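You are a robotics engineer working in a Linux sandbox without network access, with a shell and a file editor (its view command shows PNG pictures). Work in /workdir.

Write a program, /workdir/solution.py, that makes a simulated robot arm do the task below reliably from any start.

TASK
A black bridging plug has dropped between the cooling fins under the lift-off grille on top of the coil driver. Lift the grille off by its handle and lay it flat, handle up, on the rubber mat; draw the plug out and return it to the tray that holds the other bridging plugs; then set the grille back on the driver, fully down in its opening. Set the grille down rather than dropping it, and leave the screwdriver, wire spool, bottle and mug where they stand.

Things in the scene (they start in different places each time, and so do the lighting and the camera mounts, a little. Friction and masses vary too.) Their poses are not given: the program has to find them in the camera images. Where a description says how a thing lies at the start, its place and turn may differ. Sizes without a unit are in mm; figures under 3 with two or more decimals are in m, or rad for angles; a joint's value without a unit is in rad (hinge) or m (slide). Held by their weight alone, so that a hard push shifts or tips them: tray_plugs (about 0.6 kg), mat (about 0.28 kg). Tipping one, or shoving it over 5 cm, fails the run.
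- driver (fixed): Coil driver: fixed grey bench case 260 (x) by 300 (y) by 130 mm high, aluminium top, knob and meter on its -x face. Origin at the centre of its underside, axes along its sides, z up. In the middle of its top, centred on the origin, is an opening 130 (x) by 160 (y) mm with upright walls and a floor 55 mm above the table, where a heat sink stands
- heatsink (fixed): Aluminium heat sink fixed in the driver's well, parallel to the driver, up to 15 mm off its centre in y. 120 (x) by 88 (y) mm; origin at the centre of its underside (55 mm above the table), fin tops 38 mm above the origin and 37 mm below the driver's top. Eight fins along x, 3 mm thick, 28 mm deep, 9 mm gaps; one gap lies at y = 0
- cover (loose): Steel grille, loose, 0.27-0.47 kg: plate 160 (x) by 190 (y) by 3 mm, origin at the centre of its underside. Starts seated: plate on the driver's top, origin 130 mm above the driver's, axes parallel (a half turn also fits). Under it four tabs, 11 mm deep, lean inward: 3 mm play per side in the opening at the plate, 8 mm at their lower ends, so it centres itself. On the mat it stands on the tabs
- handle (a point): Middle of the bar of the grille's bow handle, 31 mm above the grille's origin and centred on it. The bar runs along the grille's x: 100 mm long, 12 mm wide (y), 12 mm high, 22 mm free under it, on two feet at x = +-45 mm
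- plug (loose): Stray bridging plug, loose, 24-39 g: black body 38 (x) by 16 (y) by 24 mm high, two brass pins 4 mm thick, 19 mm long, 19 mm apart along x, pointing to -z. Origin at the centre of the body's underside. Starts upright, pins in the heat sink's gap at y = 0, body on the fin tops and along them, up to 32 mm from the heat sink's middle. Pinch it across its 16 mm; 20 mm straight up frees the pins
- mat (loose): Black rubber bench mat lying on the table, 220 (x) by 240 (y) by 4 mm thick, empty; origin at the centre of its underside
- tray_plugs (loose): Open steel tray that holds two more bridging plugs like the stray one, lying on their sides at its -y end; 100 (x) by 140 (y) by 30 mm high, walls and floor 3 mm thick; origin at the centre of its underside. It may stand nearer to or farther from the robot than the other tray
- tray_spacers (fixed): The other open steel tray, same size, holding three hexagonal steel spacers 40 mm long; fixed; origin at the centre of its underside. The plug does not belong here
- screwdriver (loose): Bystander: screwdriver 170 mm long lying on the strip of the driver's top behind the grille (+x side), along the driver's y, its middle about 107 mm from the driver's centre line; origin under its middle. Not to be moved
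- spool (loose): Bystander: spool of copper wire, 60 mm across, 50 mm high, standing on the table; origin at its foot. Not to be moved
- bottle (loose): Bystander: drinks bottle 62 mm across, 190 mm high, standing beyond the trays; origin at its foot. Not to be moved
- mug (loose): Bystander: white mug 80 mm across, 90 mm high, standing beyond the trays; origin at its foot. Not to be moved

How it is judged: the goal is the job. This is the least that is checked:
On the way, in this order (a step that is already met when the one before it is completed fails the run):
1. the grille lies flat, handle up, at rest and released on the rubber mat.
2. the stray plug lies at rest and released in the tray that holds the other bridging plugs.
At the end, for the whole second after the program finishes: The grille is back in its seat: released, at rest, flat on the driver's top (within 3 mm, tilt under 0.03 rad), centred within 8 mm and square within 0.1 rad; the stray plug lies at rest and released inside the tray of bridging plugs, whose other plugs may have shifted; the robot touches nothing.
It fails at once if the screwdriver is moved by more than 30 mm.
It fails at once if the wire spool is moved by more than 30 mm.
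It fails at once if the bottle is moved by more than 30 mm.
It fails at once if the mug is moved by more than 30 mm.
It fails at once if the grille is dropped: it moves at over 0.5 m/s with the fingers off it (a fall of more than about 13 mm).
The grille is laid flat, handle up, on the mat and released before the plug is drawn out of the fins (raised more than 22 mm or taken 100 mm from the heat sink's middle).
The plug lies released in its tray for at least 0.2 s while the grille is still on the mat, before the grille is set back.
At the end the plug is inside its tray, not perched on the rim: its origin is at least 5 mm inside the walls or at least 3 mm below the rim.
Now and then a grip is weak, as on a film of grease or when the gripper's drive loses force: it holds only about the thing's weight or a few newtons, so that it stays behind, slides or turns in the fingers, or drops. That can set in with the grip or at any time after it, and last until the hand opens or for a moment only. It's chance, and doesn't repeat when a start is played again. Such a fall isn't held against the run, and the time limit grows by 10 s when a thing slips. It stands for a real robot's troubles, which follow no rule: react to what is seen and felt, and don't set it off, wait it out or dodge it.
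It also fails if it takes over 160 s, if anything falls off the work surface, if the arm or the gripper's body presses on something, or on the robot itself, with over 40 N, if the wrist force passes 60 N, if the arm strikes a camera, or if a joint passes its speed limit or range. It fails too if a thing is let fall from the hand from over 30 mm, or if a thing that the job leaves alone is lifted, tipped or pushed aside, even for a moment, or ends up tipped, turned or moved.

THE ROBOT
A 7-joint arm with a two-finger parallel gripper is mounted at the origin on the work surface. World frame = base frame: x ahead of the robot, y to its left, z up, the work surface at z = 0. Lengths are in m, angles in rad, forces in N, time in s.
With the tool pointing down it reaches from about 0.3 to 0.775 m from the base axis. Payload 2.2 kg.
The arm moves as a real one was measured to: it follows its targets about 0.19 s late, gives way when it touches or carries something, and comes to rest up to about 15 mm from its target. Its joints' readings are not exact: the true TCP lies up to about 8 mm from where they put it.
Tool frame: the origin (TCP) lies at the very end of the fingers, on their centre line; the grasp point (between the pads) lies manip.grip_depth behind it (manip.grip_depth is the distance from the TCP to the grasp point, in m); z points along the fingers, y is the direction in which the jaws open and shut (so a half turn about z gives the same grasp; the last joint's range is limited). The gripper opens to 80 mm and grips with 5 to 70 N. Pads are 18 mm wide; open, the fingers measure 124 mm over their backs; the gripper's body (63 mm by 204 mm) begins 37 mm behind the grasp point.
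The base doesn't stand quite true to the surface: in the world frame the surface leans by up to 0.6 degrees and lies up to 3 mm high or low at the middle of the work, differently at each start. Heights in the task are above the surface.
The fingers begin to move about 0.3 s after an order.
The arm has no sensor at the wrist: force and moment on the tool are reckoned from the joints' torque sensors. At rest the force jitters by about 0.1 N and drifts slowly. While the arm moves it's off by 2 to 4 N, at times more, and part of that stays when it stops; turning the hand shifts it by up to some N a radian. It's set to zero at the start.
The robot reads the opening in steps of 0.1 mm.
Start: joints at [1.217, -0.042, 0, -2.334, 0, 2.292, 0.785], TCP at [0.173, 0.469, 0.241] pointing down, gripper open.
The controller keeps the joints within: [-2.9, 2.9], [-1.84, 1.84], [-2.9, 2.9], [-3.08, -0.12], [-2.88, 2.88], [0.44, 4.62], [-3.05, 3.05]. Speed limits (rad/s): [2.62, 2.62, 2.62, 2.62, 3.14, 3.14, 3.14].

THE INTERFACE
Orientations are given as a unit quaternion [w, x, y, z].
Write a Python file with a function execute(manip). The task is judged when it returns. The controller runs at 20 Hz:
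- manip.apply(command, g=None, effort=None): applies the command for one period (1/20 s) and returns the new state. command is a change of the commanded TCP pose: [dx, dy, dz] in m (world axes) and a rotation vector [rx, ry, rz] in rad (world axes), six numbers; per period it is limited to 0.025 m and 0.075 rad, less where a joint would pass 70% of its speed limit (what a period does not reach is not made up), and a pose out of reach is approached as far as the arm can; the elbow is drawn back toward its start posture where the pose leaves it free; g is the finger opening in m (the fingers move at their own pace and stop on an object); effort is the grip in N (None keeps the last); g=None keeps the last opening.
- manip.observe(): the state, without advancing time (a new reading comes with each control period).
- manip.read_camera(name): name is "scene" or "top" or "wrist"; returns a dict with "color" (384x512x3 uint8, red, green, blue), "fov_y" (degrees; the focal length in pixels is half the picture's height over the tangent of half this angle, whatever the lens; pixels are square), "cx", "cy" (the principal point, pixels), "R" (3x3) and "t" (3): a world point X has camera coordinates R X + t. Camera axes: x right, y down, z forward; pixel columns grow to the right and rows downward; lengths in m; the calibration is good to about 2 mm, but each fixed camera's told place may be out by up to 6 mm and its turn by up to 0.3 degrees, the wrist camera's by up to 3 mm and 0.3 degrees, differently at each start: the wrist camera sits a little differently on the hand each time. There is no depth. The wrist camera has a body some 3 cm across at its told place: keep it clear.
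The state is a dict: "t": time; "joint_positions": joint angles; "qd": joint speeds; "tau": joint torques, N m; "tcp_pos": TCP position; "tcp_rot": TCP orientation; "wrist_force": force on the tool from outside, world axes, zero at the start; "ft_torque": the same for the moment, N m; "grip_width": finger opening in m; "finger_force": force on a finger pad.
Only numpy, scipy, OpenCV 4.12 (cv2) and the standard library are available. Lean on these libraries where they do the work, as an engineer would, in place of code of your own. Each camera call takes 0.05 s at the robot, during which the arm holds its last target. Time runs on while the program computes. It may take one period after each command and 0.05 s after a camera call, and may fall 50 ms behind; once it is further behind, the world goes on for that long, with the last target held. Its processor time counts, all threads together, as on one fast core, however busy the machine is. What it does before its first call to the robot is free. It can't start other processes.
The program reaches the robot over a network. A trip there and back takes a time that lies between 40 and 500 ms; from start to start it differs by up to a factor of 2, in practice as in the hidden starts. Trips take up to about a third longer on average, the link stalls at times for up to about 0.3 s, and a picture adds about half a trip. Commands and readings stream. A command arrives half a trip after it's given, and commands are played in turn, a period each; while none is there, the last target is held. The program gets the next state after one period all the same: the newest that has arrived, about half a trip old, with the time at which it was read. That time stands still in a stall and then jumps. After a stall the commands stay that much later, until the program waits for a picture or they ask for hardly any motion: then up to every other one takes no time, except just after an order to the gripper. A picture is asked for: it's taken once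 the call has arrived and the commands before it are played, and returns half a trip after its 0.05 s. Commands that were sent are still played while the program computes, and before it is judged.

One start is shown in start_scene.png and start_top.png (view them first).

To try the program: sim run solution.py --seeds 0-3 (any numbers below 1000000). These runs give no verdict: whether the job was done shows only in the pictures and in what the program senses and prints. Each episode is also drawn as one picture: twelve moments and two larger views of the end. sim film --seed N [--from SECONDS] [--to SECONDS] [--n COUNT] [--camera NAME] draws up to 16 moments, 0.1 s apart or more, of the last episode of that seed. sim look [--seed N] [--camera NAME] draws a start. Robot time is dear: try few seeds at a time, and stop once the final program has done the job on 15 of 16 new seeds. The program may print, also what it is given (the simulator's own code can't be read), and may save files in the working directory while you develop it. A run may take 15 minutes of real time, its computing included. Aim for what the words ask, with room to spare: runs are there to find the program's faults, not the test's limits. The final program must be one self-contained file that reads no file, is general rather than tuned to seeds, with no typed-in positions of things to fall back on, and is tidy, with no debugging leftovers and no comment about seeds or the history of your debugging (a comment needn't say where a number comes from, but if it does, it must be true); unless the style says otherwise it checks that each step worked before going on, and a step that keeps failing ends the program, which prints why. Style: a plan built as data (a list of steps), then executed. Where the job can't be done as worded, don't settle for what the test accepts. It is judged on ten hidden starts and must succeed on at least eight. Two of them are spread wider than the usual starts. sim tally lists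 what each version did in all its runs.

View /workdir/start_scene.png

View /workdir/start_top.png

```bash
cd /workdir; ls -la; sim --help; sim run --help; sim look --help; sim film --help; python3 -V; nproc
```

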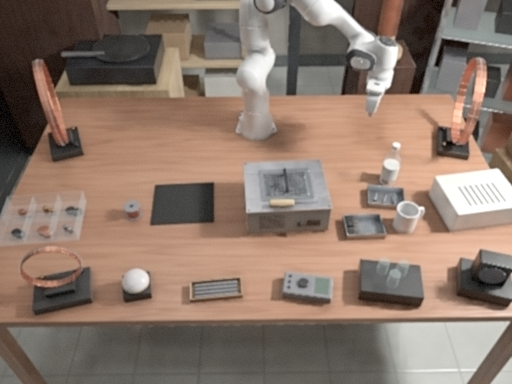

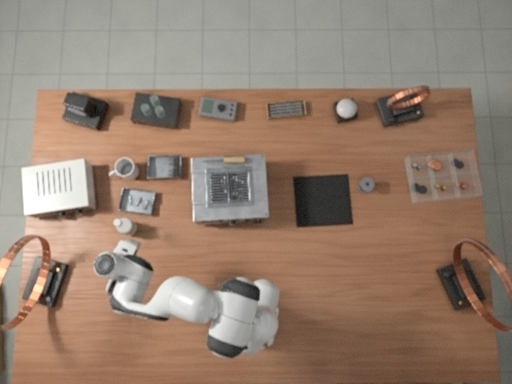

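```text
total 520
drwxr-xr-x  3 agent agent   4096 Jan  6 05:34 .
drwxr-xr-x 23 root  root    4096 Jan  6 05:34 ..
drwxr-xr-x  2 agent agent   4096 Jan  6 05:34 pics
-rw-r--r--  1 agent agent 264981 Jan  1  1970 start_scene.png
-rw-r--r--  1 agent agent 252462 Jan  1  1970 start_top.png
usage: sim [-h] {run,look,film,tally} ...

positional arguments:
  {run,look,film,tally}

options:
  -h, --help            show this help message and exit
usage: sim run [-h] [--seeds SEEDS] [--film] program

positional arguments:
  program

options:
  -h, --help     show this help message and exit
  --seeds SEEDS
  --film
usage: sim look [-h] [--seed SEED] [--camera CAMERA]

options:
  -h, --help       show this help message and exit
  --seed SEED
  --camera CAMERA
usage: sim film [-h] [--seed SEED] [--from START] [--to STOP] [--n N]
                [--camera CAMERA]

options:
  -h, --help       show this help message and exit
  --seed SEED
  --from START
  --to STOP
  --n N
  --camera CAMERA
Python 3.13.15
4
```

```bash
cd /workdir; for s in 0 1 2 3 4 5; do sim look --seed $s --camera top; done; sim look --seed 0 --camera wrist; sim look --seed 0; ls -la pics; python3 -c "import cv2,scipy,numpy;print(cv2.__version__,scipy.__version__,numpy.__version__)"; pip list 2>/dev/null; sim tally
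```

```text
picture: /workdir/pics/look_1.png
picture: /workdir/pics/look_2.png
picture: /workdir/pics/look_3.png
picture: /workdir/pics/look_4.png
picture: /workdir/pics/look_5.png
picture: /workdir/pics/look_6.png
picture: /workdir/pics/look_7.png
picture: /workdir/pics/look_8.png
total 2000
drwxr-xr-x 2 agent agent   4096 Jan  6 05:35 .
drwxr-xr-x 3 agent agent   4096 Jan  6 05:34 ..
-rw-r--r-- 1 agent agent 250342 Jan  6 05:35 look_1.png
-rw-r--r-- 1 agent agent 250627 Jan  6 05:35 look_2.png
-rw-r--r-- 1 agent agent 258522 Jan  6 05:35 look_3.png
-rw-r--r-- 1 agent agent 250993 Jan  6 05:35 look_4.png
-rw-r--r-- 1 agent agent 255437 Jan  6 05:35 look_5.png
-rw-r--r-- 1 agent agent 258719 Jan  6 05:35 look_6.png
-rw-r--r-- 1 agent agent 225946 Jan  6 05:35 look_7.png
-rw-r--r-- 1 agent agent 264606 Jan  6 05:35 look_8.png
4.12.0 1.16.1 2.3.5
no runs yet
```

```bash
cd /workdir; python3 -c "
import cv2,numpy as np
im=[cv2.imread(f'pics/look_{i}.png') for i in range(1,9)]
print([i.shape for i in im])
cv2.imwrite('m.png',np.vstack([np.hstack(im[0:3]),np.hstack(im[3:6]),np.hstack([im[6],im[7],im[7]*0])]))"
```

View /workdir/m.png

```text
[(384, 512, 3), (384, 512, 3), (384, 512, 3), (384, 512, 3), (384, 512, 3), (384, 512, 3), (384, 512, 3), (384, 512, 3)]
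```

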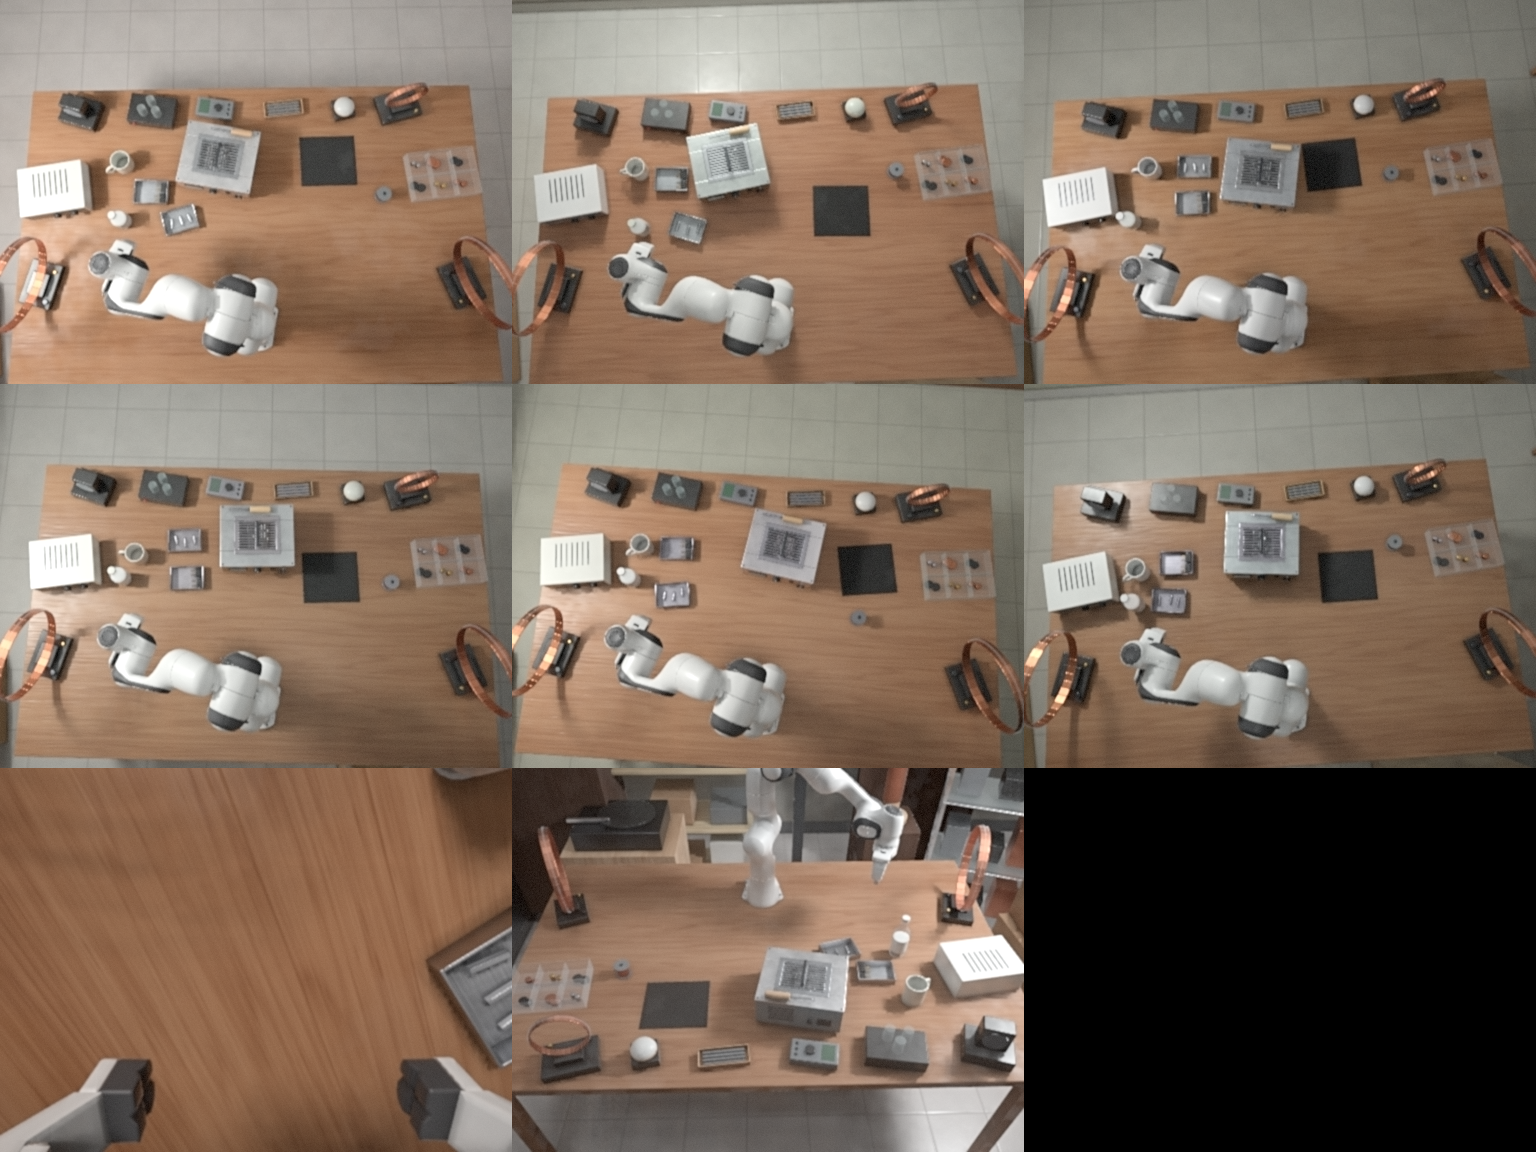

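```bash
cd /workdir; mkdir -p data; cat > probe.py <<'E'
import numpy as np, pickle, time
from scipy.spatial.transform import Rotation as Ro
def execute(m):
    log=[];pics=[]
    s=m.observe(); print(s, m.grip_depth, [a for a in dir(m) if not a.startswith('_')])
    def snap(n):
        c=m.read_camera(n); pics.append((n,dict(c),m.observe()))
    for n in('top','scene','wrist'): 
        snap(n); c=pics[-1][1]; print(n,{k:v for k,v in c.items() if k!='color'},-c['R'].T@c['t'],m.observe()['t'])
    q=s['tcp_rot']; R=Ro.from_quat([*q[1:],q[0]]); p=np.array(s['tcp_pos'])
    print(R.as_matrix())
    def go(p1,yaw,T,g=None,hold=20):
        nonlocal p,R
        R1=Ro.from_euler('z',yaw)*Ro.from_euler('x',np.pi)
        n=int(T*20); u=np.linspace(0,1,n+1); u=u*u*(3-2*u); dp=np.array(p1)-p; dr=(R1*R.inv()).as_rotvec()
        for d in list(np.diff(u))+[0]*hold:
            st=m.apply(np.r_[dp*d,dr*d],g); p=p+dp*d; log.append((p.copy(),st))
        R=R1; print(np.round(p,4),np.round(st['tcp_pos']-p,4),np.round((Ro.from_quat(np.roll(st['tcp_rot'],-1))*R.inv()).as_rotvec(),4),st['wrist_force'].round(2),st['joint_positions'].round(2),st['t'])
    go(p+[0,0,.1],1.217,1)
    go([.42,.33,.32],0,2.5); snap('wrist')
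    go([.5,.05,.36],0,2); snap('wrist')
    go([.55,.08,.25],0,1.5); snap('wrist')
    go([.55,.08,.25],0,.1,g=0.02); snap('wrist')
    go([.55,.08,.25],0,.1,g=0.0); snap('wrist')
    go([.5,-.35,.3],0,2.5,g=.08); snap('wrist'); snap('top'); snap('scene')
    pickle.dump((log,pics),open('data/probe.pkl','wb'))
E
sim run probe.py --seeds 0
```

```text
seed 0: ran (26.77 s)
  peaks (forces smoothed over 0.04 s; joint_speed as a share of its limit): {'wrist_N': 0.86, 'joint_speed': 0.15}
  printed:
    {'t': 0.0, 'joint_positions': array([ 1.21688811e+00, -4.01807296e-02,  1.22737953e-04, -2.33571739e+00,
           -2.67751449e-07,  2.29210021e+00,  7.85422263e-01]), 'qd': array([-0.00164139, -0.00105399, -0.00111587, -0.00013364,  0.00081261,
            0.00287279,  0.00049933]), 'tau': array([ -0.07972336, -27.11217069,  -0.09125346,  21.01476738,
             0.46463363,   2.36026067,   0.03401913]), 'tcp_pos': array([0.17293808, 0.46825375, 0.23975389]), 'tcp_rot': array([ 0.00098433,  0.82050928,  0.57163062, -0.00140833]), 'wrist_force': array([0., 0., 0.]), 'ft_torque': array([-0.00167164, -0.00108128, -0.00251441]), 'finger_force': 0.0, 'grip_width': 0.080475} 0.0088 ['MotionError', 'apply', 'grip_depth', 'observe', 'read_camera']
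    top {'fov_y': 43.730303991301646, 'cx': 252.63941344929995, 'cy': 184.92833736998148, 'R': array([[-0.01825775, -0.99980313, -0.00776853],
           [-0.97857031,  0.0194628 , -0.2049911 ],
           [ 0.20510194,  0.00385938, -0.97873301]]), 't': array([0.00957743, 0.5135229 , 1.9397434 ])} [ 0.104848   -0.00790526  2.00383291] 0.5
    scene {'fov_y': 43.62535128209222, 'cx': 255.75094204569518, 'cy': 189.04400177677798, 'R': array([[ 0.02532855,  0.99961259,  0.01153815],
           [ 0.70737109, -0.00976559, -0.70677491],
           [-0.70638843,  0.02606334, -0.7073444 ]]), 't': array([-0.03210915, -0.26105626,  2.21216727])} [ 1.74812628 -0.02810912  1.38062658] 1.3
    wrist {'fov_y': 59.494216709448004, 'cx': 251.3865246492646, 'cy': 189.76561078043184, 'R': array([[ 9.38172088e-01, -3.46168875e-01, -4.93497513e-04],
           [-3.26399748e-01, -8.85067718e-01,  3.31840835e-01],
           [-1.15309747e-01, -3.11162731e-01, -9.43335262e-01]]), 't': array([0.00670781, 0.42828295, 0.50146005])} [0.19132159 0.53741713 0.33092648] 1.9833
    [[ 3.46472911e-01  9.38059228e-01 -1.18574642e-03]
     [ 9.38053683e-01 -3.46474940e-01 -3.22539333e-03]
     [-3.43644140e-03  5.21762201e-06 -9.99994095e-01]]
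    [0.1729 0.4683 0.3398] [ 0.0006  0.0016 -0.0049] [ 0.0082 -0.0031 -0.    ] [-1.32  0.43 -1.54] [ 1.22 -0.16  0.   -2.21  0.    2.06  0.79] 4.0167
    [0.42 0.33 0.32] [-0.0051 -0.0047 -0.0025] [-0.0067  0.0154  0.0114] [ 3.69 -4.6  -1.96] [ 0.83 -0.05 -0.16 -2.13 -0.    2.06  1.44] 7.4667
    [0.5  0.05 0.36] [ 0.0001  0.0019 -0.0056] [ 0.0084 -0.0079 -0.0138] [ 0.89 -3.01 -2.23] [ 0.38 -0.17 -0.26 -2.17 -0.04  2.01  0.93] 11.3583
    [0.55 0.08 0.25] [-0.0063 -0.0026 -0.0018] [-0.0183  0.013   0.0058] [ 2.7  -3.13 -1.53] [ 0.25  0.09 -0.1  -2.14 -0.01  2.22  0.93] 14.7833
    [0.55 0.08 0.25] [-0.0063 -0.0023 -0.0019] [-0.0156  0.0135  0.006 ] [ 2.23 -3.6  -1.08] [ 0.22  0.09 -0.07 -2.14 -0.01  2.22  0.93] 16.6583
    [0.55 0.08 0.25] [-0.0063 -0.0021 -0.0019] [-0.014   0.0137  0.0061] [ 2.   -4.68 -1.36] [ 0.2   0.09 -0.06 -2.14 -0.01  2.22  0.93] 18.5583
    [ 0.5  -0.35  0.3 ] [-0.0025  0.0022 -0.003 ] [-0.018  -0.0022 -0.0057] [ 3.22 -2.69 -0.28] [-0.39  0.19 -0.23 -1.89  0.04  2.09  0.16] 22.9417
seed 0 drawn, picture: /workdir/pics/film_1_0.png
1 run
```

```bash
cd /workdir; cat > v.py <<'E'
import pickle,cv2,numpy as np
from scipy.spatial.transform import Rotation as Ro
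np.set_printoptions(precision=4,suppress=True,linewidth=160)
log,pics=pickle.load(open('data/probe.pkl','rb'))
w=[p for p in pics if p[0]=='wrist']
for n,c,s in w:
    R=Ro.from_quat(np.roll(s['tcp_rot'],-1)).as_matrix()
    print(R.T@(-c['R'].T@c['t']-s['tcp_pos']),(c['R']@R).ravel(),s['grip_width'])
im=[cv2.resize(c['color'][...,::-1],None,fx=1.5,fy=1.5,interpolation=cv2.INTER_CUBIC) for n,c,s in w[1:]]
cv2.imwrite('m.png',np.vstack([np.hstack(im[0:2]),np.hstack(im[2:4]),np.hstack(im[4:6])]))
for p,s in log[35:160:2]: print(round(s['t'],3),p,s['tcp_pos']-p,s['wrist_force'])
E
python3 v.py
```

View /workdir/m.png

View /workdir/pics/film_1_0.png

```text
[ 0.0709 -0.0067 -0.0914] [ 0.0003  1.      0.0005 -0.9445  0.0005 -0.3286 -0.3286 -0.0004  0.9445] 0.080475
[ 0.0709 -0.0068 -0.0914] [ 0.0005  1.      0.0007 -0.9444  0.0007 -0.3289 -0.3289 -0.0005  0.9444] 0.080475
[ 0.071  -0.0069 -0.0912] [-0.0001  1.      0.0028 -0.9443  0.0008 -0.3291 -0.3291 -0.0026  0.9443] 0.080475
[ 0.0709 -0.0068 -0.0914] [ 0.0004  1.      0.0001 -0.9445  0.0004 -0.3285 -0.3285  0.      0.9445] 0.080475
[ 0.0709 -0.0067 -0.0914] [ 0.0004  1.      0.0002 -0.9445  0.0004 -0.3286 -0.3286 -0.0001  0.9445] 0.01998
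[ 0.0709 -0.0068 -0.0914] [ 0.0004  1.      0.0003 -0.9445  0.0005 -0.3286 -0.3286 -0.0002  0.9445] 0.000444
[ 0.0709 -0.0068 -0.0914] [ 0.0002  1.     -0.0012 -0.9441 -0.0002 -0.3297 -0.3297  0.0012  0.9441] 0.080031
3.767 [0.1729 0.4683 0.3398] [ 0.0006  0.0018 -0.0048] [-0.9062  0.4932 -2.0386]
3.867 [0.1729 0.4683 0.3398] [ 0.0006  0.0016 -0.0049] [-1.0664 -0.0683 -1.6863]
4.017 [0.1729 0.4683 0.3398] [ 0.0006  0.0016 -0.0049] [-1.3161  0.4268 -1.5379]
4.15 [0.1741 0.4676 0.3397] [-0.0006  0.0022 -0.0048] [-1.2612  0.7238 -1.3866]
4.25 [0.1774 0.4657 0.3394] [-0.0039  0.0041 -0.0046] [-0.9038  0.5778 -1.4308]
4.35 [0.1828 0.4628 0.339 ] [-0.0092  0.0071 -0.0041] [-0.97    0.325  -1.5104]
4.383 [0.1899 0.4588 0.3384] [-0.0163  0.0111 -0.0036] [-0.91    0.2818 -1.662 ]
4.467 [0.1986 0.4539 0.3377] [-0.0251  0.016  -0.0029] [-1.0659  0.4134 -1.8288]
4.617 [0.2088 0.4482 0.3369] [-0.0353  0.0216 -0.0021] [-1.1674  0.2409 -1.6944]
4.717 [0.2202 0.4418 0.336 ] [-0.0466  0.028  -0.0012] [-1.0796  0.5901 -1.1286]
4.842 [0.2326 0.4348 0.335 ] [-0.0569  0.0341 -0.0002] [-1.3765  0.7144 -0.4974]
4.908 [0.2459 0.4274 0.3339] [-0.0675  0.0405  0.0009] [-1.1839  0.7034 -1.3689]
5.008 [0.2599 0.4196 0.3328] [-0.0766  0.0463  0.0019] [-1.823   0.8537 -1.4334]
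5.142 [0.2743 0.4115 0.3316] [-0.0817  0.0505  0.0031] [-1.1175 -0.4956 -2.007 ]
5.225 [0.2891 0.4033 0.3305] [-0.0887  0.0553  0.0039] [-0.016   1.2298  0.2302]
5.267 [0.3039 0.395  0.3293] [-0.0993  0.0614  0.0048] [-0.3902  0.6736 -0.049 ]
5.367 [0.3186 0.3867 0.3281] [-0.1028  0.0637  0.005 ] [-0.8926  1.098   0.6797]
5.533 [0.333  0.3787 0.327 ] [-0.0975  0.0605  0.0045] [ 0.6317 -0.3026 -1.6792]
5.575 [0.347  0.3709 0.3258] [-0.1075  0.0659  0.0053] [ 0.9212  0.6286 -1.0296]
5.675 [0.3603 0.3634 0.3248] [-0.1113  0.0676  0.0057] [-0.2865 -0.3414 -0.6274]
5.808 [0.3727 0.3564 0.3238] [-0.1082  0.0647  0.0061] [-0.1328  2.1922 -1.6982]
5.917 [0.3841 0.3501 0.3229] [-0.1044  0.061   0.0067] [ 1.3392 -2.3336 -1.5532]
6.017 [0.3943 0.3444 0.3221] [-0.1002  0.0565  0.0073] [ 0.1292  0.135  -0.5676]
6.117 [0.403  0.3395 0.3214] [-0.0952  0.051   0.007 ] [ 1.8414 -1.318  -1.2985]
6.217 [0.4102 0.3355 0.3208] [-0.0896  0.0447  0.0058] [ 2.3916 -2.283  -1.1029]
6.242 [0.4155 0.3325 0.3204] [-0.0918  0.0452  0.0057] [ 0.8093 -0.3599 -2.1207]
6.333 [0.4188 0.3306 0.3201] [-0.0837  0.0386  0.0046] [ 3.1484 -1.296  -1.5088]
6.533 [0.42 0.33 0.32] [-0.0598  0.0241  0.0027] [ 2.2006 -2.4729 -1.2172]
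6.575 [0.42 0.33 0.32] [-0.0548  0.0214  0.0022] [ 3.1646 -0.6334 -0.2251]
6.658 [0.42 0.33 0.32] [-0.0453  0.0161  0.0014] [ 2.9566 -0.3775 -0.6405]
6.825 [0.42 0.33 0.32] [-0.0287  0.0071 -0.0001] [ 3.6685 -2.1457 -1.0355]
6.917 [0.42 0.33 0.32] [-0.0213  0.0031 -0.0008] [ 2.1561 -2.3736 -0.5275]
6.925 [0.42 0.33 0.32] [-0.0207  0.0028 -0.0009] [ 2.7267 -2.1674 -1.0524]
7.025 [0.42 0.33 0.32] [-0.0143 -0.0005 -0.0015] [ 2.8996 -4.4758 -2.4964]
7.225 [0.42 0.33 0.32] [-0.0068 -0.0041 -0.0024] [ 3.4981 -2.5746 -1.4516]
7.35 [0.42 0.33 0.32] [-0.0054 -0.0046 -0.0026] [ 3.167  -3.9824 -1.4611]
7.417 [0.42 0.33 0.32] [-0.0052 -0.0047 -0.0025] [ 2.8207 -4.2479 -1.7013]
7.467 [0.42 0.33 0.32] [-0.0051 -0.0047 -0.0025] [ 3.6906 -4.5995 -1.957 ]
8.483 [0.4206 0.328  0.3203] [-0.0055 -0.0028 -0.0026] [ 4.1636 -3.3458 -0.8716]
8.583 [0.4222 0.3222 0.3211] [-0.0072  0.003  -0.0034] [ 4.0757 -3.0132 -0.9745]
8.633 [0.4249 0.313  0.3224] [-0.0099  0.0122 -0.0047] [ 4.0383 -3.3213 -1.1648]
8.733 [0.4283 0.3009 0.3242] [-0.0133  0.0243 -0.0064] [ 4.1522 -3.2946 -0.8813]
8.858 [0.4325 0.2862 0.3262] [-0.0175  0.039  -0.0085] [ 4.0515 -3.3145 -1.0393]
8.942 [0.4373 0.2695 0.3286] [-0.0223  0.0556 -0.0109] [ 3.9162 -3.3088 -0.9201]
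9.042 [0.4425 0.2511 0.3313] [-0.0272  0.0737 -0.0135] [ 2.582  -3.6161 -1.3593]
9.167 [0.4482 0.2314 0.3341] [-0.0306  0.0905 -0.0164] [ 2.6834 -2.1368 -0.5103]
9.267 [0.454  0.2109 0.337 ] [-0.0327  0.1061 -0.0193] [ 2.0624 -1.4671  1.2079]
9.292 [0.46 0.19 0.34] [-0.0375  0.1254 -0.0223] [ 4.3308 -3.1933 -1.6416]
9.392 [0.466  0.1691 0.343 ] [-0.0375  0.138  -0.0245] [ 1.4602 -1.8577 -1.5814]
9.583 [0.4718 0.1486 0.3459] [-0.032   0.1356 -0.0242] [ 1.9055 -2.5943  0.2265]
9.675 [0.4775 0.1289 0.3487] [-0.0328  0.1421 -0.025 ] [ 2.5645 -3.7664 -0.4491]
9.775 [0.4827 0.1105 0.3514] [-0.0321  0.143  -0.025 ] [ 2.9621 -3.75   -1.0318]
9.85 [0.4875 0.0938 0.3538] [-0.0322  0.1448 -0.0253] [ 3.2936 -2.5187 -0.1217]
9.983 [0.4917 0.0791 0.3558] [-0.0281  0.1306 -0.023 ] [ 3.4511 -3.3523 -1.6357]
10.083 [0.4951 0.067  0.3576] [-0.0256  0.1208 -0.0214] [ 2.6453 -1.2932 -0.014 ]
10.175 [0.4978 0.0578 0.3589] [-0.023   0.1103 -0.0197] [ 3.0317 -4.8439 -1.743 ]
10.275 [0.4994 0.052  0.3597] [-0.0193  0.0954 -0.0176] [ 3.6339 -4.5484 -0.95  ]
10.358 [0.5  0.05 0.36] [-0.016   0.0811 -0.016 ] [ 3.1253 -4.6905  1.0288]
10.467 [0.5  0.05 0.36] [-0.0121  0.0624 -0.0143] [ 4.1705 -2.2893 -0.6821]
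10.567 [0.5  0.05 0.36] [-0.0092  0.047  -0.0132] [ 3.7844 -3.9321 -0.2679]
10.675 [0.5  0.05 0.36] [-0.006   0.032  -0.0117] [ 2.098  -3.2255 -1.3702]
10.775 [0.5  0.05 0.36] [-0.0038  0.0216 -0.0101] [ 2.0902 -3.122   0.0213]
10.808 [0.5  0.05 0.36] [-0.0032  0.019  -0.0096] [ 2.8836 -3.0814  0.0728]
```

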